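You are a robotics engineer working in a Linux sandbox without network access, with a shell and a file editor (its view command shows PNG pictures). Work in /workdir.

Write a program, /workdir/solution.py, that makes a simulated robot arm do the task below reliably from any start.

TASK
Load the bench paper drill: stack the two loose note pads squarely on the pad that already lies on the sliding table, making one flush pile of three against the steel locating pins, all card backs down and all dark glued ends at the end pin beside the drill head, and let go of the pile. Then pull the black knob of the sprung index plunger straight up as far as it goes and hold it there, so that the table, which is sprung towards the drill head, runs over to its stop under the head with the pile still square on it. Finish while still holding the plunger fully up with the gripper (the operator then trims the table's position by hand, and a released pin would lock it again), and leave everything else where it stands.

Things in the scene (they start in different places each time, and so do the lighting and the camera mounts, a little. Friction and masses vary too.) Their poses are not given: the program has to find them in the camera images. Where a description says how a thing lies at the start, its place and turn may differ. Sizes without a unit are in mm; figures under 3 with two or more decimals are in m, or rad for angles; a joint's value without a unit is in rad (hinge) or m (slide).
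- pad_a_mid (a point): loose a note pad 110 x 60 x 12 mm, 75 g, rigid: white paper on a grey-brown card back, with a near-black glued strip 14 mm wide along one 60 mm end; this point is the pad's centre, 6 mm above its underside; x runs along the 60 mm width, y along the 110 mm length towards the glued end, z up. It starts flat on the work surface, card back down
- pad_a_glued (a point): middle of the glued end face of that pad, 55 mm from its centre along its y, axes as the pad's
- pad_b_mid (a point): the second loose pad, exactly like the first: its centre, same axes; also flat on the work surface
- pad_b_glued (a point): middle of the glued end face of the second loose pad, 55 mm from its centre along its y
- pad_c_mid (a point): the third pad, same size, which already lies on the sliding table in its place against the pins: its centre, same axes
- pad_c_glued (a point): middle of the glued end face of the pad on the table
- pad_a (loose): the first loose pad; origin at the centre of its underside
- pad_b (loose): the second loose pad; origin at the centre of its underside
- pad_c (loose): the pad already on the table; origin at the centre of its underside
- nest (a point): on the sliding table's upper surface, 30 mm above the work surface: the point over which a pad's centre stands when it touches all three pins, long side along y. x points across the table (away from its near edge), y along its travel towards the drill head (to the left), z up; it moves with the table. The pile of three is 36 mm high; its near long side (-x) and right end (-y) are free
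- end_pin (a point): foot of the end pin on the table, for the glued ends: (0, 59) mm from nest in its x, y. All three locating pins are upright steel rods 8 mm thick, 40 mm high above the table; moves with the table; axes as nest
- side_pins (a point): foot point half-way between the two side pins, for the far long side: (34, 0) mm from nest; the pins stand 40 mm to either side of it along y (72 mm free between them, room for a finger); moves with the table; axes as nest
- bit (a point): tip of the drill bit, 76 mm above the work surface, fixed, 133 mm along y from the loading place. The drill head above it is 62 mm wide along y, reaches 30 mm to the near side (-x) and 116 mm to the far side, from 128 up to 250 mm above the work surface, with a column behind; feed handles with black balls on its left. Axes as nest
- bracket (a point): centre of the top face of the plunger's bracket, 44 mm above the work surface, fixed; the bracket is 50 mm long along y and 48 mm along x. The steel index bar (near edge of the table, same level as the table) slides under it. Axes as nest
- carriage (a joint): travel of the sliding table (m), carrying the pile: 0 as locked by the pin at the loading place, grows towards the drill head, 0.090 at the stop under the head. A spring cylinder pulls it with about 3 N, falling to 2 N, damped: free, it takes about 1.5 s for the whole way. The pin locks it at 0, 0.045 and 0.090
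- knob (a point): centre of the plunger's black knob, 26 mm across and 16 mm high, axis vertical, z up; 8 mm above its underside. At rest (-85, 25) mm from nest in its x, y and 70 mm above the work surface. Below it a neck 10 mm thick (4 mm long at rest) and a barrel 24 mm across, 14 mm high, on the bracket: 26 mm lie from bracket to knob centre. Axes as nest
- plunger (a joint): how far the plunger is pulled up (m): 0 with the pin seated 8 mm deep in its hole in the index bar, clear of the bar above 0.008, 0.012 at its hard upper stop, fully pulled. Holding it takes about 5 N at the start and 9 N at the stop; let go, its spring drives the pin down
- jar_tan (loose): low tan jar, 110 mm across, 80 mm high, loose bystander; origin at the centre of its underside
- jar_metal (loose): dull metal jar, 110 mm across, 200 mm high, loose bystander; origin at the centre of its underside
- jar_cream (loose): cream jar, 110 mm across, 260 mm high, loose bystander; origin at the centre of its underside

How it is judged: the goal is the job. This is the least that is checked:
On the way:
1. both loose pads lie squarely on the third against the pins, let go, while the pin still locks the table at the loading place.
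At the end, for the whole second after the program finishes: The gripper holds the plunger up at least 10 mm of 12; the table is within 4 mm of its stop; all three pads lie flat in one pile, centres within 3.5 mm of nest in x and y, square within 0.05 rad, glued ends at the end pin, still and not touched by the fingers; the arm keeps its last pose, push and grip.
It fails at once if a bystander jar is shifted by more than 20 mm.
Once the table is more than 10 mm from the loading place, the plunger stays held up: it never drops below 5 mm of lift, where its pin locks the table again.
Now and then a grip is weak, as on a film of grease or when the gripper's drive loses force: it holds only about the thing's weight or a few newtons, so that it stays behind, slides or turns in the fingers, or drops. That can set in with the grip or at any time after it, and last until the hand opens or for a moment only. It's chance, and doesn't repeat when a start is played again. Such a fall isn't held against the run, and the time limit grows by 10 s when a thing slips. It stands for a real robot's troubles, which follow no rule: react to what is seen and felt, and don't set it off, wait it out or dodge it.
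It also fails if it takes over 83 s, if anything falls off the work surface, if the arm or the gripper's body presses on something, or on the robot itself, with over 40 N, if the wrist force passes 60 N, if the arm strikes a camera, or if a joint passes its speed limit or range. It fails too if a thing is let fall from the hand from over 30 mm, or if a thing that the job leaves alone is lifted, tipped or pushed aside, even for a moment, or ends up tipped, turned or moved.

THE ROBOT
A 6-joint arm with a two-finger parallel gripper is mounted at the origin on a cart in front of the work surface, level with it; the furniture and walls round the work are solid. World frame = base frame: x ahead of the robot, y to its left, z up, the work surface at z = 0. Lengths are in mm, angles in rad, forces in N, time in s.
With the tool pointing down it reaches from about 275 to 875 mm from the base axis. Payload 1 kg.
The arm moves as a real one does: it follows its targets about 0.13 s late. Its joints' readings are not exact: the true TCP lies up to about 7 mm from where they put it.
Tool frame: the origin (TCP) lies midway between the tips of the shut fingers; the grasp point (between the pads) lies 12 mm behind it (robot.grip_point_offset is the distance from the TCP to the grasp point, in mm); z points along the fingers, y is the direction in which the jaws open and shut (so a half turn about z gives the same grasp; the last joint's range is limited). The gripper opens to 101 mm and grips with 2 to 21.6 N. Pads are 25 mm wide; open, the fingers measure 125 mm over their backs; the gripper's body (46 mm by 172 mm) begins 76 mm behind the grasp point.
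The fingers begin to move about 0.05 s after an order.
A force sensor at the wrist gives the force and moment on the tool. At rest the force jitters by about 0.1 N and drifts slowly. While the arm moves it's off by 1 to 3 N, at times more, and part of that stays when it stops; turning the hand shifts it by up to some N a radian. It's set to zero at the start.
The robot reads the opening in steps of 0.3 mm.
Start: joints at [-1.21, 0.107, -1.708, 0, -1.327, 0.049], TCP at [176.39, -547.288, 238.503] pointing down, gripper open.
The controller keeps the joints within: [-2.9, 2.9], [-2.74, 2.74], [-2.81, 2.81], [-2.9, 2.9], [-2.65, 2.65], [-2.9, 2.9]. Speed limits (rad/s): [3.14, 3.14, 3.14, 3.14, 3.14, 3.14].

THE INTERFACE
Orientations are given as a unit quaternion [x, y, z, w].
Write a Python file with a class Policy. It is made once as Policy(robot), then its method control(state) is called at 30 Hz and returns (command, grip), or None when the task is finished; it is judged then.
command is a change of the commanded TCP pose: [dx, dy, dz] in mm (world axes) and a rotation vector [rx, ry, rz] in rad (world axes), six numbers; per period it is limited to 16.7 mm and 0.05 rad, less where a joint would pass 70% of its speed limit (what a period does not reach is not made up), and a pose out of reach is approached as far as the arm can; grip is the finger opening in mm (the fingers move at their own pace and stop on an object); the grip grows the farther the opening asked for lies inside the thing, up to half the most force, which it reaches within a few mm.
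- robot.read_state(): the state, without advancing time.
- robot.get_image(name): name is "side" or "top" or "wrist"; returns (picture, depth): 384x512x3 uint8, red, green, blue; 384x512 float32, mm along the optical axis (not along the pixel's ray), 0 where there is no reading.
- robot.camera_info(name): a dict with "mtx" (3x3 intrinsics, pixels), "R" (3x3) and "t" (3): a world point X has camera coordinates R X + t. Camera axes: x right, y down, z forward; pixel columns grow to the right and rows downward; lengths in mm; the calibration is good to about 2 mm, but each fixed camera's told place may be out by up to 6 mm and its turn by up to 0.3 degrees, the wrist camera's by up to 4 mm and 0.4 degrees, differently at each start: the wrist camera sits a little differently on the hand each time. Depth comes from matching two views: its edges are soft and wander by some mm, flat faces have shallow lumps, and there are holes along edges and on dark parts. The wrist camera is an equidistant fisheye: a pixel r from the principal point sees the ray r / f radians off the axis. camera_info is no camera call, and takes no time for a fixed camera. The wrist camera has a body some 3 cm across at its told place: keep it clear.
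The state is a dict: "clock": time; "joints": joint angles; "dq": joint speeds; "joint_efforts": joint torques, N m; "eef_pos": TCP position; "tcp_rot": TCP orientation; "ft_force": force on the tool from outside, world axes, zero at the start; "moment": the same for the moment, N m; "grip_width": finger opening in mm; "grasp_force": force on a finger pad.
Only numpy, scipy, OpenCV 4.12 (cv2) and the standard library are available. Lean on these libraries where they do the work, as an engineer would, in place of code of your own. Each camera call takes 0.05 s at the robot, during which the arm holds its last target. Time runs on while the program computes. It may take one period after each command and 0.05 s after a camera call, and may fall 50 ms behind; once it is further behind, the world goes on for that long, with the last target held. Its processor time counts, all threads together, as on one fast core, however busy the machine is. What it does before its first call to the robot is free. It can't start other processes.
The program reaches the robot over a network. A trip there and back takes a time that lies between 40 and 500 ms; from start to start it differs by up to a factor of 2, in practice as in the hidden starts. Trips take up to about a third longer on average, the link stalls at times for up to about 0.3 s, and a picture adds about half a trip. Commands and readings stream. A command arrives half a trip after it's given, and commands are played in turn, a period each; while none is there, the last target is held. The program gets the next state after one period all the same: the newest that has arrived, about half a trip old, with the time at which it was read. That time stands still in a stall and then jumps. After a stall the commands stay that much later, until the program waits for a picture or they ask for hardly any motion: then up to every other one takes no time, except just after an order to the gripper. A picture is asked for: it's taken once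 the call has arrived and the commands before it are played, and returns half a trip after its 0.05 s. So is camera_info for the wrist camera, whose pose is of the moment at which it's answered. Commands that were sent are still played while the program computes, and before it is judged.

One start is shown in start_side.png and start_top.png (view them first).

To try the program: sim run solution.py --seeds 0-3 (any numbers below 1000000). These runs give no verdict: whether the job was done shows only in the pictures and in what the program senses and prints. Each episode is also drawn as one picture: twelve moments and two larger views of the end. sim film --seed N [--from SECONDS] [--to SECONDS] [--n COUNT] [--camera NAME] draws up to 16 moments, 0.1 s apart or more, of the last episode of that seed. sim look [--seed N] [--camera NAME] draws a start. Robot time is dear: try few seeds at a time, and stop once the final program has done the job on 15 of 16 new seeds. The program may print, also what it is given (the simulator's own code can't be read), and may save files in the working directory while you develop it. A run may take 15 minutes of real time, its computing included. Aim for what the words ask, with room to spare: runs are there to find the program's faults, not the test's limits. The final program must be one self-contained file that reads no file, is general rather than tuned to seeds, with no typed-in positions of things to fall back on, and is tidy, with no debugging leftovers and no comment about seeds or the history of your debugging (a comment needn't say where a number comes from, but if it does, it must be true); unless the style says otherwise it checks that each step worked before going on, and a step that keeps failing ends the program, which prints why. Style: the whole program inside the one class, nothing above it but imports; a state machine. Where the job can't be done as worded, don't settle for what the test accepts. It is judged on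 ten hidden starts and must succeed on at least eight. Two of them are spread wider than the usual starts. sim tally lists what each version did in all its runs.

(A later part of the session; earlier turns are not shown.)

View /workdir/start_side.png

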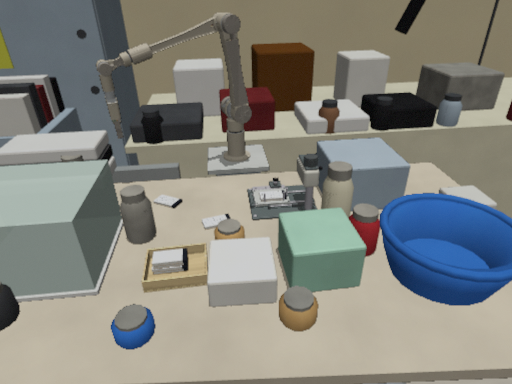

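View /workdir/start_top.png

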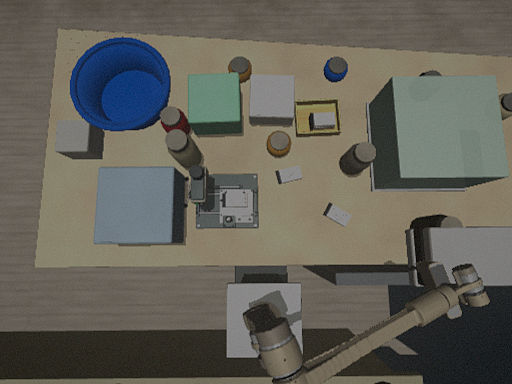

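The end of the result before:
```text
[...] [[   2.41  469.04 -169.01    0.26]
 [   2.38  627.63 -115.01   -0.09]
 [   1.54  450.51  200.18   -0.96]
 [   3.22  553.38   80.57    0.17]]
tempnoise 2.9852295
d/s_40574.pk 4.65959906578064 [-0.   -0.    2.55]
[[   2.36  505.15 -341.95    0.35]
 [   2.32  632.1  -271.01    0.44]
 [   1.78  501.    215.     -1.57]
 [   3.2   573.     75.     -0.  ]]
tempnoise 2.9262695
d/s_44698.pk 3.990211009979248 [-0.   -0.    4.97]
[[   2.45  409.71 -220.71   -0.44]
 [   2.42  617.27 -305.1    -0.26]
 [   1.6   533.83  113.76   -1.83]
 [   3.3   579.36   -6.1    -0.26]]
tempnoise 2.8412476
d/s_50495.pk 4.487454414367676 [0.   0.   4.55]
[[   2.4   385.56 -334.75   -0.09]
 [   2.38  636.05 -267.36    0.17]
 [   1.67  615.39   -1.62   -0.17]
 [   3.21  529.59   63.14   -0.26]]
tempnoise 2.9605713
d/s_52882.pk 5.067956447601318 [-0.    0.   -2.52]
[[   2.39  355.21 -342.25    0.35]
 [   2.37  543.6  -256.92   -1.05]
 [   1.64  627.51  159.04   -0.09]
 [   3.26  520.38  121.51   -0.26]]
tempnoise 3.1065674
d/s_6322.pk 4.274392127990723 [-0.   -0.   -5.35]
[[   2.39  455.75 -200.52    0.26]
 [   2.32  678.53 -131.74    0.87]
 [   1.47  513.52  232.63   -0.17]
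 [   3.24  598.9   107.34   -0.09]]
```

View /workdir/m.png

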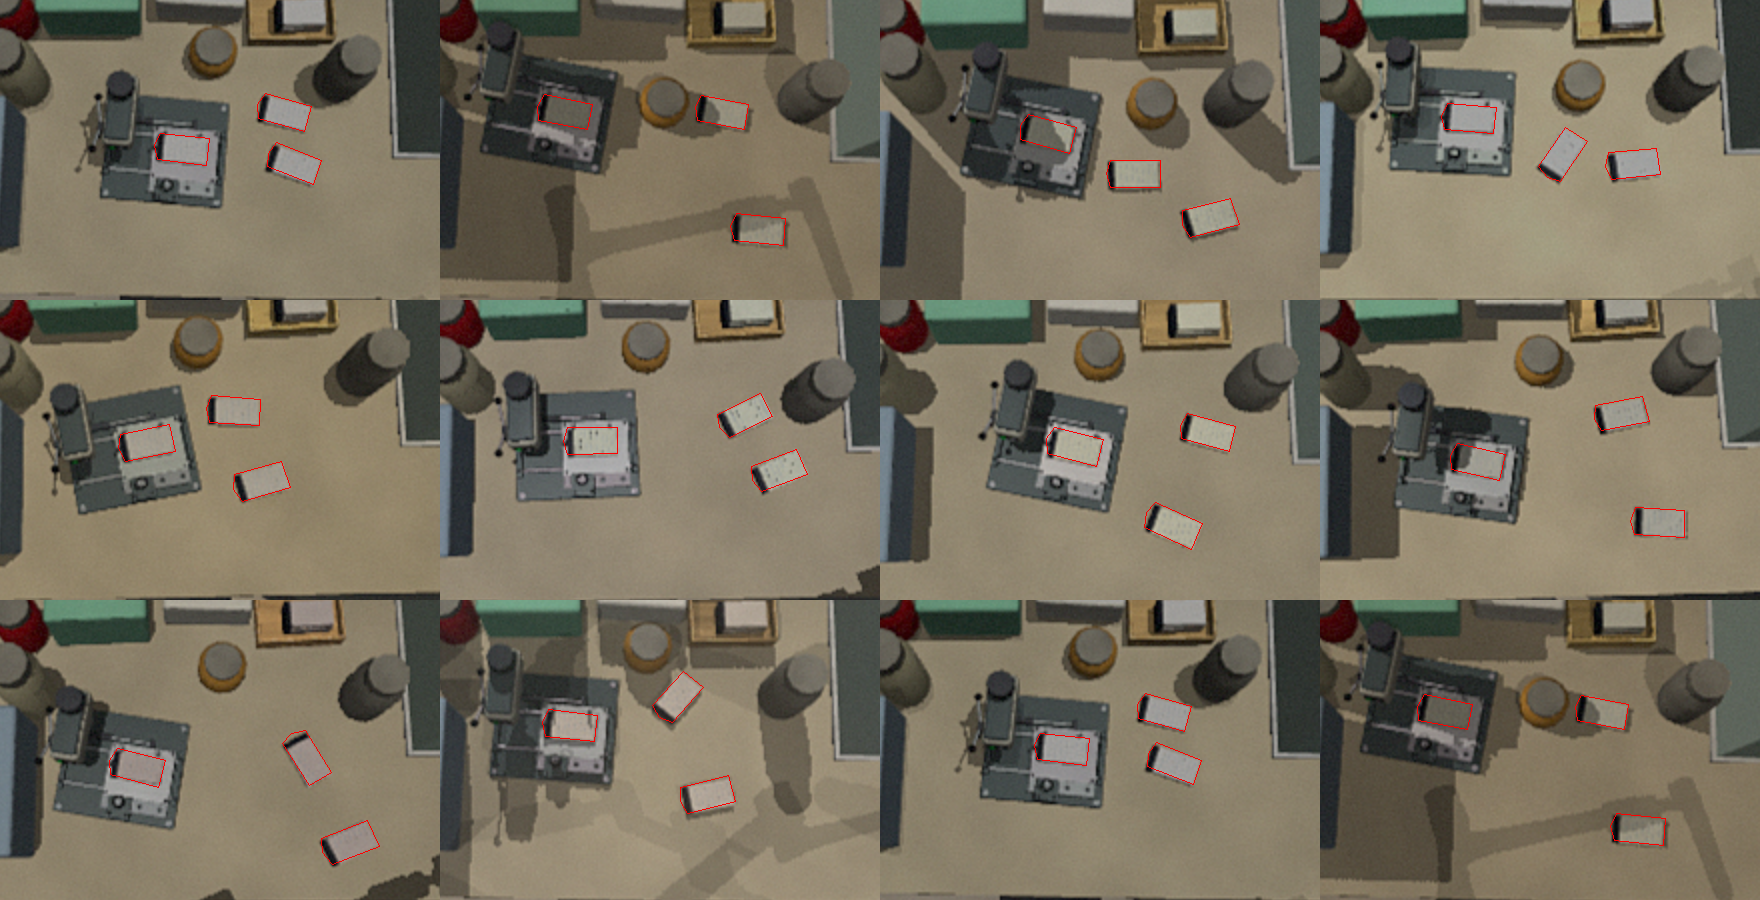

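```bash
cd /workdir; cat > p1.py <<'E'
import numpy as np, pickle
from scipy.spatial.transform import Rotation as Ro
np.set_printoptions(suppress=True,precision=2,linewidth=200)
class Policy:
    def __init__(s,r):
        s.r=r; s.g=s.main(); s.grip=101; s.log=[]; s.im=[]
        s.p=np.array([176.39,-547.288,238.503]); s.R=None
    def control(s,st):
        s.st=st
        if s.R is None: s.R=Ro.from_quat(st['tcp_rot'])
        s.log.append((st,s.p.copy(),s.grip))
        try: return next(s.g),s.grip
        except StopIteration:
            pickle.dump((s.log,s.im),open('/workdir/d/p1.pk','wb'))
    def down(s,a): return Ro.from_euler('z',a)*Ro.from_matrix([[0,-1,0],[-1,0,0],[0,0,-1]])
    def move(s,p,a,v=250,w=.5):
        R=s.down(a); d=np.array(p)-s.p; rv=(R*s.R.inv()).as_rotvec()
        n=int(30*max(np.linalg.norm(d)/v,np.linalg.norm(rv)/.8,.4))
        for k in np.diff(.5-.5*np.cos(np.linspace(0,np.pi,n+1))):
            s.p=s.p+k*d; yield np.r_[k*d,k*rv]
        s.R=R
        yield from s.wait(w)
        print('%.2f'%s.st['clock'],s.p,'err',s.st['eef_pos']-s.p,1000*(Ro.from_quat(s.st['tcp_rot'])*R.inv()).as_rotvec(),'F',s.st['ft_force'],s.st['grip_width'],s.st['grasp_force'],s.st['joints'])
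    def wait(s,t):
        for i in range(int(t*30)): yield np.zeros(6)
    def look(s,n='wrist'):
        s.im.append((s.r.get_image(n),s.r.camera_info(n),s.r.read_state()))
    def touch(s,d,n,F):
        f0=s.st['ft_force'];d=np.array(d,float)
        for i in range(n):
            if np.linalg.norm(s.st['ft_force']-f0)>F:break
            s.p=s.p+d; yield np.r_[d,0,0,0]
        yield from s.wait(.6)
        print('touch',s.st['clock'],s.p,s.st['eef_pos'],s.st['ft_force']-f0)
    def main(s):
        def at(b,x,y,z): return [b[0]+x*np.cos(b[2])-y*np.sin(b[2]),b[1]+x*np.sin(b[2])+y*np.cos(b[2]),z]
        A=(469,-169,.26);N=(553.4,80.6,.17)
        s.look()
        yield from s.move([400,-250,260],0)
        yield from s.move(at(N,0,-10,200),N[2]); s.look()
        yield from s.move(at(N,0,-10,110),N[2]); s.look(); s.look('side')
        yield from s.move(at(A,0,0,120),A[2]); s.look()
        yield from s.move(at(A,0,0,50),A[2]); s.look(); s.look('side')
        s.grip=85
        yield from s.move(at(A,0,0,14),A[2]); s.look()
        yield from s.touch([0,0,-.25],100,3)
        yield from s.move(s.p+[0,0,4],A[2])
        s.grip=40
        yield from s.wait(1); s.look()
        yield from s.move(at(A,0,0,120),A[2]); s.look()
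        yield from s.move(at(N,0,-10,110),N[2]); s.look()
        yield from s.move(at(N,-8,-12,60),N[2]); s.look()
        yield from s.touch([0,0,-.25],100,2)
        yield from s.move(s.p+[0,0,4],N[2])
        yield from s.touch([.2*np.cos(N[2]),.2*np.sin(N[2]),0],100,2)
        yield from s.touch([-.2*np.sin(N[2]),.2*np.cos(N[2]),0],100,3);s.look()
        s.grip=80
        yield from s.wait(.7)
        yield from s.move(s.p+[0,0,60],N[2]);s.look()
        yield from s.move(at(N,-85,25,110),N[2]);s.look()
        s.grip=0
        yield from s.wait(1.5);s.look();s.look('side')
E
sim run p1.py --seeds 1; cat > v2.py <<'E'
import pickle,numpy as np,cv2
log,im=pickle.load(open('d/p1.pk','rb'))
a=[x[0][0][...,::-1] for x in im];print(len(a))
a+=[a[0]*0]*3
cv2.imwrite('m.png',np.vstack([np.hstack(a[i:i+4]) for i in range(1,17,4)]))
E
python3 v2.py; python3 -c "import matplotlib"
```

View /workdir/m.png

```text
seed 1: ran (34.88 s, 0.05 s of it while the program computed)
  peaks (forces smoothed over 0.04 s; joint_speed as a share of its limit): {'wrist_N': 8.2, 'joint_speed': 0.36}
  printed:
    2.28 [ 400. -250.  260.] err [-0.22  0.05 -0.01] [-9.12  1.86  0.42] F [ 0.12  0.12 -0.28] 100.737 0.0 [-0.49 -0.16 -1.93 -0.01 -1.37  1.08]
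    4.22 [555.09  70.74 200.  ] err [-0.24 -0.53 -0.28] [-9.87  1.26 -0.03] F [-0.08  0.02 -0.47] 100.737 0.0 [ 0.18  0.1  -1.79 -0.01 -1.25  1.59]
    5.50 [555.09  70.74 110.  ] err [0.4  0.17 0.53] [-9.42 -0.16  0.85] F [-0.23 -0.14 -0.65] 100.737 0.0 [ 0.18  0.19 -1.87 -0.01 -1.09  1.59]
    7.62 [ 469. -169.  120.] err [-0.09  0.24  0.39] [-9.72 -1.13  1.  ] F [-0.    0.3  -0.14] 100.737 0.0 [-0.28  0.03 -2.02 -0.01 -1.09  1.03]
    8.91 [ 469. -169.   50.] err [-0.12  0.06 -0.12] [-9.25  0.4   0.84] F [-0.5   0.25 -0.64] 100.737 0.0 [-0.28  0.13 -2.07 -0.01 -0.94  1.03]
    10.44 [ 469. -169.   14.] err [-1.03  0.21 -0.74] [-9.03  1.63  0.65] F [0.04 0.08 0.17] 84.952 0.0 [-0.28  0.19 -2.08 -0.01 -0.87  1.03]
    touch 13.025 [ 469. -169.    2.] [ 469.54 -169.3     4.36] [-3.26  1.04  8.12]
    13.93 [ 469. -169.    6.] err [-0.75  0.21 -0.77] [-9.01  0.88  0.28] F [ 0.21  0.49 -0.49] 84.952 0.0 [-0.28  0.21 -2.08 -0.01 -0.85  1.03]
    16.24 [ 469. -169.  120.] err [-0.23  0.22 -0.43] [-9.34 -0.58  0.8 ] F [ 0.57  0.28 -0.58] 59.696 10.799551606178284 [-0.28  0.03 -2.02 -0.01 -1.09  1.03]
    18.12 [555.09  70.74 110.  ] err [-0.27 -0.42 -0.34] [-9.73  1.16  0.19] F [ 0.1  -0.05 -1.05] 59.696 10.800146609544754 [ 0.18  0.19 -1.87 -0.01 -1.09  1.59]
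    19.40 [547.55  67.42  60.  ] err [-0.33  0.06 -0.29] [-9.82  1.48  0.93] F [ 0.27 -0.13 -1.82] 59.696 10.799751430749893 [ 0.18  0.24 -1.92 -0.01 -0.99  1.59]
    touch 21.85 [547.55  67.42  49.  ] [548.36  67.75  49.69] [-0.47  1.07  4.74]
    22.75 [547.55  67.42  53.  ] err [-1.97 -0.76 -1.65] [-10.15   4.48  -0.64] F [ 0.2   0.2  -1.07] 59.696 10.799044668674469 [ 0.18  0.25 -1.93 -0.01 -0.98  1.59]
    touch 26.2167 [564.5   70.33  53.  ] [561.28  69.92  51.75] [-5.39 -0.68  1.41]
    touch 27.6833 [563.62  75.45  53.  ] [561.23  70.74  51.53] [ 0.75 -3.93 -1.42]
    29.67 [563.62  75.45 113.  ] err [0.7  0.16 0.66] [-9.33 -1.48  1.47] F [0.79 0.17 0.25] 80.073 0.0 [ 0.19  0.2  -1.84 -0.01 -1.09  1.59]
    30.95 [465.4   90.86 110.  ] err [0.77 0.05 0.81] [-8.9  -1.25  0.23] F [ 0.38  0.05 -0.36] 80.073 0.0 [ 0.26 -0.01 -2.09 -0.01 -1.07  1.66]
seed 1 drawn, picture: /workdir/pics/film_11_1.png
1 run
17
Traceback (most recent call last):
  File "<string>", line 1, in <module>
    import matplotlib
ModuleNotFoundError: No module named 'matplotlib'
```

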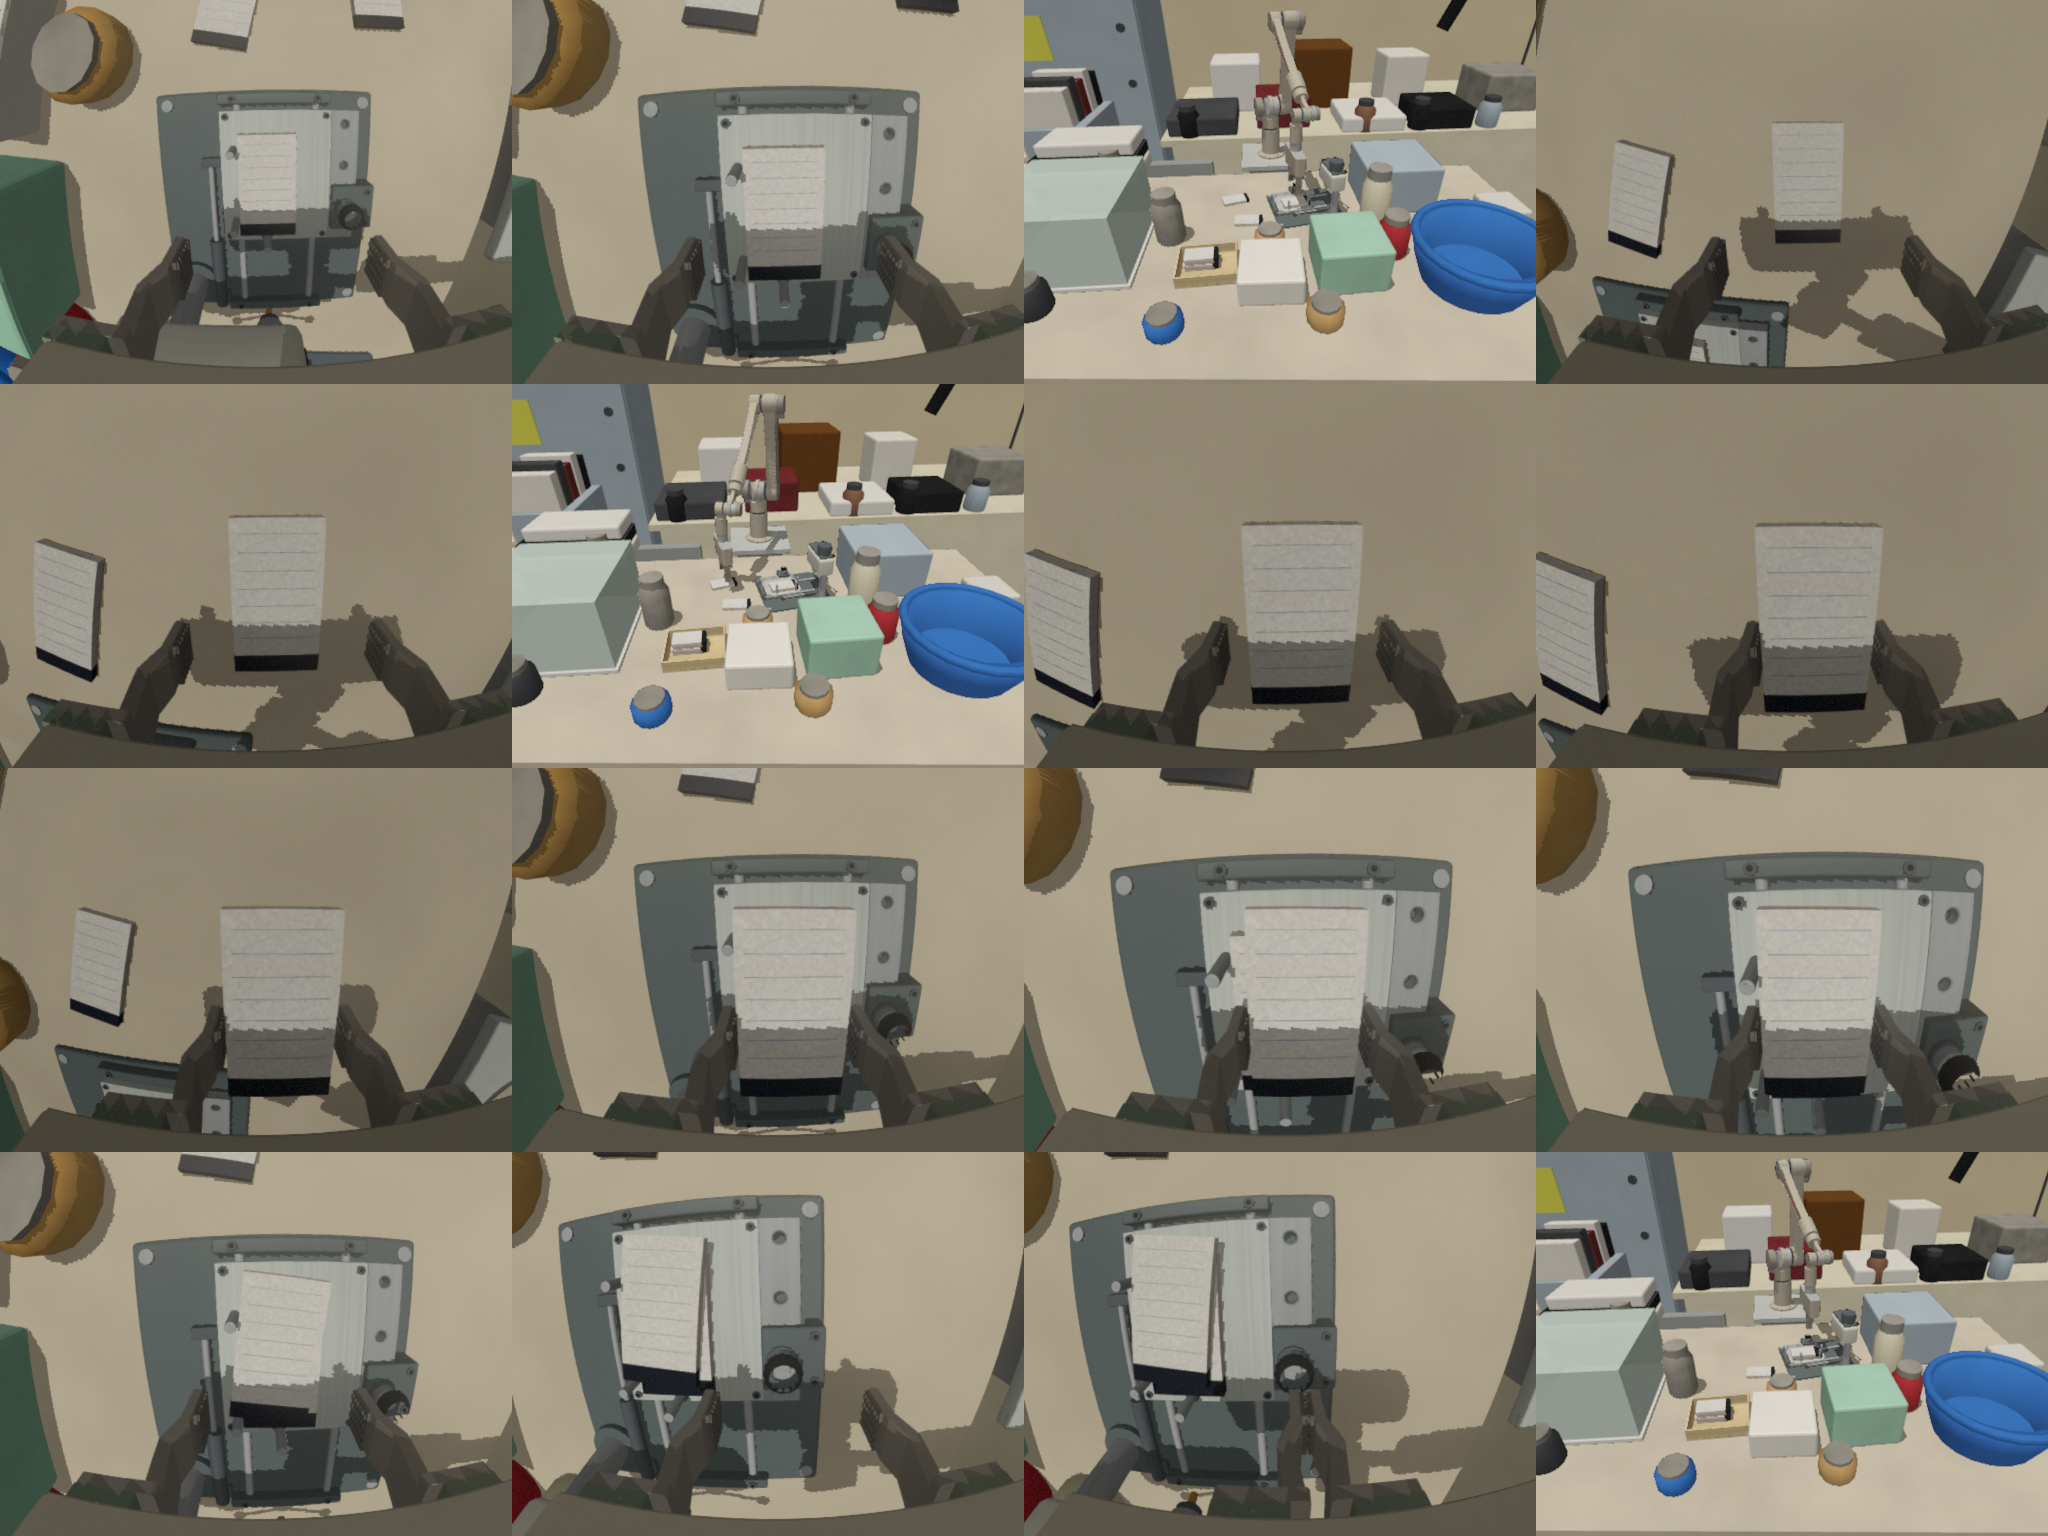

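```bash
cd /workdir; cat > v2.py <<'E'
import pickle,numpy as np,cv2
from scipy.spatial.transform import Rotation as Ro
np.set_printoptions(suppress=True,precision=2,linewidth=200)
log,im=pickle.load(open('d/p1.pk','rb'))
R0=Ro.from_euler('z',.17)*Ro.from_matrix([[0,-1,0],[-1,0,0],[0,0,-1]])
for i,(s,p,g) in enumerate(log):
    t=s['clock']
    if i%3==0 and (t<.8 or 6.5<t<7.7 or 11.5<t<15 or 20.5<t<29.3): print('%.2f'%t,p,s['eef_pos']-p,1000*(Ro.from_quat(s['tcp_rot'])*R0.inv()).as_rotvec(),s['ft_force'],s['moment']*1000,'%.1f %.1f'%(s['grip_width'],s['grasp_force']))
out=[]
for k in (2,4,5,9,13,14):
    (I,d),c,s=im[k];K=c['mtx']
    v,u=np.mgrid[:384,:512];x=(u-K[0,2])/K[0,0];y=(v-K[1,2])/K[1,1];r=np.hypot(x,y)+1e-9
    P=(np.stack([x*np.tan(r)/r*d,y*np.tan(r)/r*d,d],-1)-c['t'])@c['R'];z=P[...,2];z[d==0]=-99
    if k==9: z-=110
    out.append(cv2.applyColorMap(np.clip((z+10)*2.6,0,255).astype('uint8'),cv2.COLORMAP_TURBO))
cv2.imwrite('m.png',np.vstack([np.hstack(out[:3]),np.hstack(out[3:]),np.hstack([cv2.resize(im[k][0][0][100:300,a:a+256,::-1],None,fx=3,fy=3,interpolation=cv2.INTER_CUBIC) for k,a in((13,160),(14,80))])]))
E
python3 v2.py
```

View /workdir/m.png

```text
0.00 [ 176.39 -547.29  238.5 ] [ 0.57  0.44 -5.5 ] [  9.56   0.31 141.08] [0. 0. 0.] [5.08 3.39 1.92] 100.7 0.0
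0.42 [ 178.95 -543.89  238.75] [-1.88 -2.89 -5.91] [  9.8    0.2  141.16] [ 0.22  0.63 -0.11] [ -4.79 -15.56   3.51] 100.7 0.0
0.52 [ 186.49 -533.86  239.47] [ -9.51 -12.84  -6.79] [ 10.1    0.35 141.12] [-0.29  0.61 -0.  ] [ 3.31 -9.46 -2.99] 100.7 0.0
0.62 [ 198.69 -517.64  240.65] [-21.26 -28.25  -7.51] [  8.46   1.28 137.49] [-0.56 -0.36 -0.76] [-61.47  29.32   6.93] 100.7 0.0
0.72 [ 214.98 -495.99  242.21] [-32.23 -43.29  -6.03] [  4.26   0.68 129.74] [-0.02 -0.65 -1.57] [-44.19  21.79  -2.08] 100.7 0.0
6.53 [525.35 -12.09 113.45] [24.03 68.82 -3.62] [-8.98  1.79  8.91] [ 0.86  0.73 -0.2 ] [ 85.21 -34.72   3.36] 100.7 0.0
6.62 [512.05 -49.13 115.  ] [29.9  83.98 -3.75] [-8.88  1.   16.83] [ 1.16  0.94 -0.75] [ 68.58 -33.66   4.57] 100.7 0.0
6.72 [498.74 -86.17 116.55] [32.72 90.91 -3.69] [-8.92  0.56 27.37] [-0.32 -1.09  0.74] [ 55.32 -29.41   4.56] 100.7 0.0
6.83 [ 486.74 -119.59  117.94] [32.22 89.   -3.33] [-9.09  0.26 39.65] [-0.43  0.74 -2.37] [ 30.72 -21.57  -2.47] 100.7 0.0
6.92 [ 477.22 -146.11  119.05] [28.75 78.31 -2.62] [-9.59 -0.79 52.51] [-2.06  0.97 -0.46] [  3.67 -18.86  14.78] 100.7 0.0
7.03 [ 471.11 -163.13  119.76] [22.1  60.   -1.76] [-10.04  -0.88  64.46] [-0.34 -0.35  0.17] [-20.68   1.31   3.98] 100.7 0.0
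7.12 [ 469. -169.  120.] [13.18 35.78 -0.78] [-10.44  -0.78  74.44] [-0.95  1.27  1.13] [-42.46   2.11   0.75] 100.7 0.0
7.22 [ 469. -169.  120.] [ 5.04 13.86  0.04] [-10.77  -0.56  81.59] [-0.53 -1.53 -1.57] [-54.34  11.46   3.14] 100.7 0.0
7.33 [ 469. -169.  120.] [0.68 2.29 0.41] [-10.86  -0.33  85.47] [-0.74 -1.38  0.18] [-66.14  19.59   1.59] 100.7 0.0
7.42 [ 469. -169.  120.] [-0.04  0.27  0.38] [-9.89 -0.76 88.76] [ 0.02 -0.03 -0.13] [ 11.51 -15.97   1.95] 100.7 0.0
7.53 [ 469. -169.  120.] [-0.02  0.29  0.38] [-9.73 -0.84 90.64] [-0.08  0.21 -0.22] [ 13.7  -16.09  -0.94] 100.7 0.0
7.62 [ 469. -169.  120.] [-0.09  0.24  0.39] [-9.76 -0.69 91.  ] [-0.    0.3  -0.14] [10.7  -8.03  0.64] 100.7 0.0
11.53 [ 469.   -169.      8.75] [ 0.49 -0.22  2.29] [-9.91 -0.93 90.62] [ 0.44 -0.24 -0.29] [12.33 -8.26 -0.44] 85.0 0.0
11.62 [ 469. -169.    8.] [ 0.61 -0.25  2.31] [-9.95 -1.04 90.68] [ 0.27 -0.07 -0.27] [ 10.07 -15.92   9.44] 85.0 0.0
11.72 [ 469.   -169.      7.25] [ 0.74 -0.29  2.37] [-10.03  -1.2   90.69] [ 0.18 -0.28 -0.12] [20.42 -9.12  4.32] 85.0 0.0
11.82 [ 469.  -169.     6.5] [ 0.54 -0.21  2.22] [-9.86 -0.87 90.66] [ 0.24  0.05 -0.16] [ 11.24 -11.05   0.2 ] 85.0 0.0
11.93 [ 469.   -169.      5.75] [ 0.25 -0.13  2.02] [-9.69 -0.4  90.62] [ 0.38 -0.12 -0.02] [  9.96 -11.24   0.56] 85.0 0.0
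12.03 [ 469. -169.    5.] [ 0.16 -0.11  1.99] [-9.66 -0.31 90.6 ] [ 0.66 -0.31 -0.13] [ 16.99 -11.73   5.16] 85.0 0.0
12.12 [ 469.   -169.      4.25] [ 0.09 -0.09  1.93] [-9.6  -0.2  90.61] [ 0.59 -0.13 -0.25] [ 7.86 -9.03  3.89] 85.0 0.0
12.22 [ 469.  -169.     3.5] [ 0.03 -0.05  1.88] [-9.57 -0.1  90.64] [0.18 0.2  0.32] [  6.35 -14.16   4.9 ] 85.0 0.0
12.32 [ 469.   -169.      2.75] [ 0.02 -0.06  1.88] [-9.56 -0.1  90.6 ] [ 0.46 -0.11 -0.02] [12.21 -7.97  5.83] 85.0 0.0
12.43 [ 469. -169.    2.] [ 0.44 -0.23  2.33] [-10.01  -0.96  91.07] [-0.61 -0.2   3.38] [  56.13 -101.24   17.23] 85.0 1.8
12.53 [ 469. -169.    2.] [ 0.49 -0.26  2.35] [-9.9  -0.52 91.51] [-1.31  0.36  4.19] [115.6  103.65  31.47] 85.0 1.8
12.62 [ 469. -169.    2.] [ 0.47 -0.29  2.31] [-9.77 -0.03 92.24] [-2.64  0.92  7.38] [233.68 229.34  55.35] 85.0 3.4
12.72 [ 469. -169.    2.] [ 0.53 -0.3   2.35] [-9.78  0.02 92.48] [-3.08  1.03  8.15] [272.   259.03  61.59] 85.0 3.8
12.82 [ 469. -169.    2.] [ 0.5  -0.3   2.33] [-9.76  0.06 92.5 ] [-3.21  1.21  8.25] [281.16 269.88  62.89] 85.0 3.9
12.93 [ 469. -169.    2.] [ 0.53 -0.31  2.34] [-9.81  0.01 92.49] [-3.11  0.96  8.23] [274.55 268.93  64.37] 85.0 3.9
13.03 [ 469. -169.    2.] [ 0.54 -0.3   2.36] [-9.78 -0.04 92.48] [-3.22  1.12  8.29] [276.7  272.96  57.32] 85.0 3.9
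13.12 [ 469.   -169.      2.59] [ 0.52 -0.3   1.74] [-9.79  0.05 92.53] [-3.02  1.15  8.32] [277.92 276.55  67.97] 85.0 3.9
13.22 [ 469. -169.    4.] [ 0.49 -0.29  0.31] [-9.77  0.11 92.58] [-3.18  1.02  8.13] [278.06 263.81  61.58] 85.0 3.9
13.32 [ 469.   -169.      5.41] [ 0.49 -0.3  -1.1 ] [-9.78  0.11 92.53] [-2.95  1.08  8.06] [274.56 258.69  69.48] 85.0 3.8
13.43 [ 469. -169.    6.] [ 0.5  -0.26 -1.66] [-9.85 -0.46 91.69] [-1.64  0.56  5.1 ] [160.96 134.07  42.46] 85.0 2.4
13.53 [ 469. -169.    6.] [ 0.41 -0.17 -1.66] [-9.86 -1.05 90.09] [0.01 0.25 1.3 ] [ 15.76 -19.93   2.93] 85.0 0.5
13.62 [ 469. -169.    6.] [-0.6   0.16 -1.54] [-9.02  1.13 89.88] [0.3  0.12 0.08] [ 12.3  -10.64  -3.  ] 85.0 0.0
13.72 [ 469. -169.    6.] [-0.77  0.2  -1.27] [-8.9   1.54 89.93] [ 0.2   0.27 -0.28] [ 12.58 -14.29  -1.85] 85.0 0.0
13.82 [ 469. -169.    6.] [-0.64  0.17 -0.86] [-9.04  1.1  90.16] [ 0.49  0.34 -0.51] [ 21.52 -27.48   1.87] 85.0 0.0
13.93 [ 469. -169.    6.] [-0.75  0.21 -0.77] [-8.97  1.28 90.28] [ 0.21  0.49 -0.49] [ 18.25 -14.09   4.13] 85.0 0.0
14.03 [ 469. -169.    6.] [-0.54  0.17 -0.51] [-9.17  0.74 90.41] [ 0.42  0.15 -0.42] [ 16.65 -13.76   2.29] 85.0 0.0
14.12 [ 469. -169.    6.] [-0.65  0.17 -0.49] [-9.12  0.86 90.45] [ 0.38  0.45 -0.27] [14.33 -7.2   5.24] 84.4 0.0
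14.22 [ 469. -169.    6.] [-0.61  0.14 -0.42] [-9.17  0.75 90.44] [ 0.33  0.39 -0.16] [ 10.07 -15.51   6.19] 74.0 0.0
14.32 [ 469. -169.    6.] [-0.27  0.16 -0.37] [-9.31 -0.22 90.36] [ 0.87  0.57 -0.41] [ 28.02 -77.37  -5.46] 60.3 0.2
14.43 [ 469. -169.    6.] [-0.54  0.17 -0.36] [-9.18  0.79 90.68] [ 0.16  0.15 -0.53] [-5.28 -5.76 -0.91] 60.0 10.8
14.53 [ 469. -169.    6.] [-0.52  0.21 -0.38] [-9.04  0.77 90.32] [-0.08  0.54 -0.91] [ 25.56 -17.54  -3.81] 60.0 10.8
14.62 [ 469. -169.    6.] [-0.47  0.19 -0.34] [-9.04  0.75 90.66] [ 0.11  0.36 -1.01] [25.83 -7.21  1.37] 60.0 10.8
14.72 [ 469. -169.    6.] [-0.44  0.16 -0.35] [-9.02  0.72 90.5 ] [ 0.06  0.35 -1.05] [23.63 -5.37 -0.73] 60.0 10.8
14.82 [ 469. -169.    6.] [-0.34  0.15 -0.29] [-9.07  0.56 90.56] [ 0.19  0.15 -1.  ] [29.78 -7.07  5.34] 60.0 10.8
14.93 [ 469. -169.    6.] [-0.26  0.11 -0.23] [-9.13  0.46 90.59] [ 0.07  0.27 -1.14] [22.02 -8.66 -3.25] 60.0 10.8
20.55 [547.55  67.42  54.25] [0.08 0.01 1.98] [-9.56  0.14  0.86] [ 0.3  -0.12 -1.05] [ 23.56 -18.08   6.5 ] 59.7 10.8
20.65 [547.55  67.42  53.5 ] [0.04 0.   1.92] [-9.54  0.26  0.84] [ 0.21 -0.26 -1.08] [17.06 -8.14  3.01] 59.7 10.8
20.75 [547.55  67.42  52.75] [ 0.02 -0.02  1.87] [-9.58  0.34  0.86] [ 0.01 -0.3  -0.93] [ 20.05 -15.22  -0.1 ] 59.7 10.8
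20.85 [547.55  67.42  52.  ] [-0.    0.01  1.86] [-9.54  0.4   0.88] [-0.04 -0.39 -1.01] [ 20.85 -15.92  -3.2 ] 59.7 10.8
20.95 [547.55  67.42  51.25] [ 0.   -0.    1.87] [-9.56  0.39  0.93] [ 0.02 -0.32 -1.17] [ 25.56 -16.45  -6.21] 59.7 10.8
21.05 [547.55  67.42  50.5 ] [0.04 0.   1.88] [-9.54  0.31  0.83] [ 0.19 -0.14 -0.95] [ 25.44 -20.74   6.56] 59.7 10.8
21.15 [547.55  67.42  49.75] [0.02 0.06 1.98] [-9.53  0.44  0.68] [ 0.01 -0.09 -0.71] [11.94  5.21  0.38] 59.7 10.8
21.25 [547.55  67.42  49.  ] [0.32 0.08 2.55] [-9.54 -0.13  0.37] [-0.23 -0.05  0.3 ] [ -7.48  55.55 -17.57] 59.7 10.8
21.35 [547.55  67.42  49.  ] [0.43 0.12 2.26] [-9.59 -0.29  0.27] [-1.07  0.29  1.66] [-39.48 124.02 -25.71] 59.7 10.8
21.45 [547.55  67.42  49.  ] [0.9  0.16 1.8 ] [-9.44 -1.52  0.19] [-0.8   0.21  2.5 ] [-55.7  112.1  -31.37] 59.7 10.8
21.55 [547.55  67.42  49.  ] [0.84 0.35 0.96] [-9.12 -1.63  1.15] [-0.61  0.99  2.33] [ 5.16 53.52 -0.71] 59.7 10.8
21.65 [547.55  67.42  49.  ] [0.85 0.33 0.91] [-9.12 -1.6   1.12] [-0.46  0.92  2.53] [ 7.63 48.2  -5.3 ] 59.7 10.8
21.75 [547.55  67.42  49.  ] [0.81 0.33 0.71] [-9.12 -1.59  1.32] [-0.33  0.85  2.61] [32.2  17.11  3.77] 59.7 10.8
21.85 [547.55  67.42  49.  ] [0.81 0.33 0.69] [-9.13 -1.6   1.47] [-0.2   0.94  2.92] [39.77  9.31 13.8 ] 59.7 10.8
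21.95 [547.55  67.42  49.59] [0.78 0.35 0.04] [-9.03 -1.57  1.61] [-0.29  1.05  2.95] [63.29  9.89 13.98] 59.7 10.8
22.05 [547.55  67.42  51.  ] [ 0.8   0.35 -1.38] [-8.98 -1.66  1.67] [-0.22  0.96  3.24] [ 90.49 -13.25  18.86] 59.7 10.8
22.15 [547.55  67.42  52.41] [ 0.81  0.34 -2.79] [-8.97 -1.59  1.66] [-0.04  1.24  3.02] [110.97 -67.88  24.28] 59.7 10.8
22.25 [547.55  67.42  53.  ] [ 0.7   0.23 -3.27] [-9.19 -1.38  1.71] [1.42 1.12 1.66] [  94.3  -221.44   38.38] 59.7 10.8
22.35 [547.55  67.42  53.  ] [-0.97 -0.7  -2.99] [-10.42   2.97   0.23] [ 0.37 -0.13  0.65] [ -28.66 -144.84   21.31] 59.7 10.8
22.45 [547.55  67.42  53.  ] [-2.04 -0.81 -2.66] [-10.5    5.44  -0.61] [ 0.36  0.05 -0.75] [ 15.35 -48.53   7.55] 59.7 10.8
22.55 [547.55  67.42  53.  ] [-2.3  -0.8  -2.44] [-10.4    5.86  -0.82] [ 0.14  0.14 -1.05] [24.43 -8.36  2.7 ] 59.7 10.8
22.65 [547.55  67.42  53.  ] [-2.06 -0.73 -1.96] [-10.22   4.9   -0.77] [-0.09  0.05 -0.82] [ 31.48 -13.09  -3.18] 59.7 10.8
22.75 [547.55  67.42  53.  ] [-1.97 -0.76 -1.65] [-10.15   4.48  -0.64] [ 0.2   0.2  -1.07] [ 21.81 -13.27  -5.8 ] 59.7 10.8
22.85 [548.14  67.52  53.  ] [-2.   -0.74 -1.12] [-9.98  3.35 -0.38] [ 0.44  0.3  -1.11] [ 26.54 -11.57  -1.41] 59.7 10.8
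22.95 [548.73  67.62  53.  ] [-1.83 -0.72 -0.49] [-9.74  1.74 -0.21] [ 0.49  0.58 -0.49] [ 20.07 -22.47   2.21] 59.7 10.8
23.05 [549.32  67.72  53.  ] [-1.83 -0.54 -0.07] [-9.5   0.91  0.02] [-0.07  0.65 -1.26] [ 21.6   -7.73 -11.46] 59.7 10.8
23.15 [549.91  67.83  53.  ] [-1.24 -0.32  0.58] [-9.22 -0.82  0.29] [ 0.04  0.13 -1.05] [ 29.78 -21.33   1.86] 59.7 10.8
23.25 [550.5   67.93  53.  ] [-1.19 -0.24  0.53] [-9.22 -0.85  0.43] [ 0.17  0.11 -1.04] [ 24.57 -19.08  -0.99] 59.7 10.8
23.35 [551.09  68.03  53.  ] [-1.44 -0.24  0.19] [-9.35 -0.07  0.56] [-0.16  0.04 -0.92] [ 27.88 -15.08   0.66] 59.7 10.8
23.45 [551.68  68.13  53.  ] [-1.43 -0.21  0.09] [-9.36  0.06  0.59] [ 0.14  0.39 -0.96] [ 22.5  -10.23   2.42] 59.7 10.8
23.55 [552.28  68.23  53.  ] [-1.45 -0.23  0.04] [-9.44  0.26  0.64] [ 0.18  0.32 -0.96] [ 29.46 -21.92  -6.15] 59.7 10.8
23.65 [552.87  68.33  53.  ] [-1.48 -0.21 -0.01] [-9.41  0.37  0.61] [-0.2   0.24 -1.06] [ 16.5  -13.3    1.18] 59.7 10.8
23.75 [553.46  68.43  53.  ] [-1.51 -0.19 -0.06] [-9.43  0.44  0.66] [ 0.13  0.15 -1.12] [ 28.94 -11.89   3.11] 59.7 10.8
23.85 [554.05  68.54  53.  ] [-1.52 -0.21 -0.07] [-9.46  0.49  0.65] [ 0.35 -0.14 -1.03] [ 23.   -15.68   6.73] 59.7 10.8
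23.95 [554.64  68.64  53.  ] [-1.52 -0.21 -0.04] [-9.44  0.47  0.65] [ 0.29  0.51 -1.2 ] [ 29.45 -19.13  -2.73] 59.7 10.8
24.05 [555.23  68.74  53.  ] [-1.5  -0.2  -0.04] [-9.46  0.44  0.71] [ 0.04  0.22 -1.31] [ 27.74 -12.38  -0.47] 59.7 10.8
24.15 [555.82  68.84  53.  ] [-1.52 -0.2  -0.04] [-9.46  0.48  0.73] [-0.09  0.12 -1.1 ] [ 30.5  -14.14  -7.12] 59.7 10.8
24.25 [556.42  68.94  53.  ] [-1.47 -0.18 -0.01] [-9.53  0.35  0.82] [ 0.1   0.08 -0.79] [ 23.56 -14.53  -6.16] 59.7 10.8
24.35 [557.01  69.04  53.  ] [-1.47 -0.19 -0.01] [-9.48  0.39  0.74] [-0.09 -0.27 -0.89] [ 22.21 -14.11  -4.05] 59.7 10.8
24.45 [557.6   69.15  53.  ] [-1.51 -0.19 -0.03] [-9.52  0.45  0.79] [-0.13  0.14 -0.96] [27.69 -7.17 -6.94] 59.7 10.8
24.55 [558.19  69.25  53.  ] [-1.52 -0.19 -0.06] [-9.54  0.45  0.81] [ 0.13  0.19 -1.42] [ 27.   -12.13  -1.12] 59.7 10.8
24.65 [558.78  69.35  53.  ] [-1.5  -0.19 -0.03] [-9.52  0.43  0.79] [ 0.08  0.54 -1.4 ] [ 30.39 -18.34  -1.54] 59.7 10.8
24.75 [559.37  69.45  53.  ] [-1.48 -0.2  -0.01] [-9.55  0.37  0.82] [ 0.29  0.49 -1.53] [ 29.38 -16.42   4.33] 59.7 10.8
24.85 [559.96  69.55  53.  ] [-1.5  -0.17 -0.04] [-9.54  0.43  0.83] [ 0.21  0.03 -0.91] [ 21.37 -12.18  -0.48] 59.7 10.8
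24.95 [560.56  69.65  53.  ] [-1.5  -0.17 -0.03] [-9.53  0.42  0.88] [ 0.2   0.26 -1.29] [ 31.52 -15.45   2.54] 59.7 10.8
25.05 [561.15  69.75  53.  ] [-1.51 -0.2  -0.05] [-9.56  0.45  0.83] [ 0.07  0.09 -1.13] [ 27.32 -14.73   2.23] 59.7 10.8
25.15 [561.74  69.86  53.  ] [-1.52 -0.17 -0.05] [-9.56  0.46  0.92] [ 0.39  0.24 -1.  ] [ 31.95 -11.2    3.71] 59.7 10.8
25.25 [562.33  69.96  53.  ] [-1.51 -0.14 -0.04] [-9.53  0.44  0.89] [ 0.2   0.31 -0.88] [ 24.13 -14.62  -9.28] 59.7 10.8
25.35 [562.92  70.06  53.  ] [-2.02 -0.23 -0.18] [-9.73  1.79  0.53] [-0.33  0.13 -0.9 ] [13.35 69.1  -9.12] 59.7 10.8
25.45 [563.51  70.16  53.  ] [-2.53 -0.32 -0.42] [-9.92  3.02  0.01] [-0.77 -0.02 -0.75] [ -7.68 150.4  -33.26] 59.7 10.8
25.55 [564.1   70.26  53.  ] [-3.06 -0.4  -0.58] [-10.09   4.41  -0.5 ] [-1.38 -0.14 -0.94] [-24.61 276.34 -50.63] 59.7 10.8
25.65 [564.5   70.33  53.  ] [-3.4  -0.44 -0.75] [-10.28   5.84  -0.9 ] [-2.14 -0.07 -0.42] [-58.05 409.88 -79.47] 59.7 10.8
25.75 [564.5   70.33  53.  ] [-3.36 -0.43 -0.93] [-10.51   7.26  -1.33] [-2.87 -0.12 -0.18] [-82.45 582.72 -98.71] 59.7 10.8
25.85 [564.5   70.33  53.  ] [-3.31 -0.42 -1.16] [-10.63   8.4   -1.74] [-3.68 -0.08  0.28] [-115.37  769.74 -134.72] 59.7 10.8
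25.95 [564.5   70.33  53.  ] [-3.24 -0.4  -1.26] [-10.6    8.52  -1.72] [-4.69 -0.18  0.52] [-144.93  916.03 -158.56] 59.7 10.8
26.05 [564.5   70.33  53.  ] [-3.21 -0.39 -1.25] [-10.55   8.49  -1.85] [-5.03 -0.45  0.44] [-158.67 1010.   -169.75] 59.7 10.8
26.15 [564.5   70.33  53.  ] [-3.22 -0.41 -1.28] [-10.6    8.55  -1.86] [-5.2  -0.4   0.25] [-155.62 1019.05 -174.1 ] 59.7 10.8
26.25 [564.46  70.53  53.  ] [-3.17 -0.59 -1.25] [-10.58   8.53  -1.85] [-5.16 -0.46  0.22] [-164.76 1008.72 -167.89] 59.7 10.8
26.35 [564.36  71.12  53.  ] [-3.08 -1.2  -1.26] [-10.57   8.51  -1.89] [-5.17 -0.52  0.4 ] [-151.68 1012.04 -176.62] 59.7 10.8
26.45 [564.26  71.71  53.  ] [-2.99 -1.78 -1.25] [-10.57   8.57  -1.86] [-5.31 -0.52  0.34] [-156.   1016.61 -174.99] 59.7 10.8
26.55 [564.16  72.3   53.  ] [-2.89 -2.37 -1.26] [-10.6    8.52  -2.25] [-5.28 -0.67  0.3 ] [-158.75 1010.7  -168.57] 59.7 10.8
26.65 [564.06  72.89  53.  ] [-2.78 -2.89 -1.28] [-11.16   8.44  -2.94] [-5.11 -1.04  0.41] [-243.11  988.45 -190.34] 59.7 10.8
26.75 [563.96  73.48  53.  ] [-2.67 -3.43 -1.29] [-11.83   8.31  -3.59] [-5.09 -1.61  0.1 ] [-340.58  967.76 -196.72] 59.7 10.8
26.85 [563.85  74.07  53.  ] [-2.52 -3.96 -1.27] [-12.55   8.12  -4.24] [-4.97 -2.1   0.21] [-447.47  945.08 -210.99] 59.7 10.8
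26.95 [563.75  74.67  53.  ] [-2.48 -4.33 -1.46] [-13.     8.07  -4.3 ] [-4.63 -2.36 -0.45] [-495.38  913.92 -209.7 ] 59.7 10.8
27.05 [563.65  75.26  53.  ] [-2.37 -4.8  -1.45] [-13.59   7.96  -4.58] [-4.63 -2.8  -0.57] [-577.44  898.72 -219.38] 59.7 10.8
27.15 [563.62  75.45  53.  ] [-2.35 -4.9  -1.46] [-14.33   7.88  -4.78] [-4.41 -3.8  -0.89] [-665.84  876.39 -220.29] 59.7 10.8
27.25 [563.62  75.45  53.  ] [-2.37 -4.8  -1.47] [-15.02   7.84  -4.96] [-4.37 -4.13 -0.94] [-765.88  865.35 -220.44] 59.7 10.8
27.35 [563.62  75.45  53.  ] [-2.4  -4.72 -1.49] [-15.46   7.84  -4.98] [-4.33 -4.44 -0.84] [-809.63  855.   -219.26] 59.7 10.8
27.45 [563.62  75.45  53.  ] [-2.39 -4.71 -1.47] [-15.44   7.78  -5.05] [-4.18 -4.31 -1.32] [-805.39  852.77 -220.12] 59.7 10.8
27.55 [563.62  75.45  53.  ] [-2.38 -4.71 -1.46] [-15.48   7.78  -5.02] [-4.3  -4.4  -1.11] [-810.74  856.47 -217.41] 59.7 10.8
27.65 [563.62  75.45  53.  ] [-2.4  -4.7  -1.48] [-15.43   7.83  -5.11] [-4.32 -4.4  -1.32] [-811.58  860.8  -225.62] 59.7 10.8
28.13 [563.62  75.45  53.  ] [-2.41 -4.72 -1.49] [-15.48   7.83  -5.08] [-4.24 -4.43 -1.15] [-814.09  863.36 -219.62] 59.7 10.8
28.23 [563.62  75.45  53.  ] [-2.37 -4.68 -1.44] [-15.41   7.72  -5.04] [-4.23 -4.36 -1.15] [-807.52  856.87 -217.04] 59.7 10.8
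28.33 [563.62  75.45  53.  ] [ 2.41  0.03 -0.12] [-8.22 -5.89  2.92] [ 0.1   0.17 -0.96] [ 98.78 194.69 -36.32] 66.6 0.6
28.43 [563.62  75.45  53.  ] [ 6.57 -0.32  3.43] [ -8.69 -14.74   4.84] [ 0.73 -1.13  0.11] [-39.76 -79.43   2.6 ] 77.5 0.0
28.53 [563.62  75.45  53.  ] [4.06 0.57 2.32] [-8.87 -7.98  5.8 ] [-0.14  0.33 -0.02] [39.75 40.93 -3.06] 79.8 0.0
28.63 [563.62  75.45  53.  ] [4.8  0.28 3.04] [-9.22 -9.31  5.68] [ 0.14 -0.39 -0.29] [  9.18 -23.78   5.04] 80.1 0.0
28.73 [563.62  75.45  53.  ] [4.21 0.51 2.81] [-9.3  -7.7   6.05] [-0.02  0.33 -0.32] [ 32.35 -20.67   1.75] 80.1 0.0
28.83 [563.62  75.45  57.02] [ 3.68  0.35 -1.41] [-9.58 -6.19  5.91] [ 0.2   0.28 -0.42] [19.14  8.32  0.4 ] 80.1 0.0
28.93 [563.62  75.45  75.24] [  4.26   0.42 -19.03] [-9.48 -7.57  6.01] [ 0.31  0.26 -0.  ] [ 17.46 -23.83   0.65] 80.1 0.0
29.03 [563.62  75.45  98.  ] [  2.22   0.17 -42.01] [-10.1   -2.31   5.19] [ 1.13  0.04 -0.83] [ 23.44 -34.02   6.47] 80.1 0.0
29.13 [563.62  75.45 111.98] [ -1.26  -0.4  -46.67] [-10.91   5.27   3.34] [-0.28 -0.32 -1.62] [ 5.03 23.98 -1.26] 80.1 0.0
29.23 [563.62  75.45 113.  ] [  0.94  -0.01 -25.22] [-10.2   -0.99   3.3 ] [-1.48  0.71 -1.43] [ 18.71 -10.     1.57] 80.1 0.0
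```

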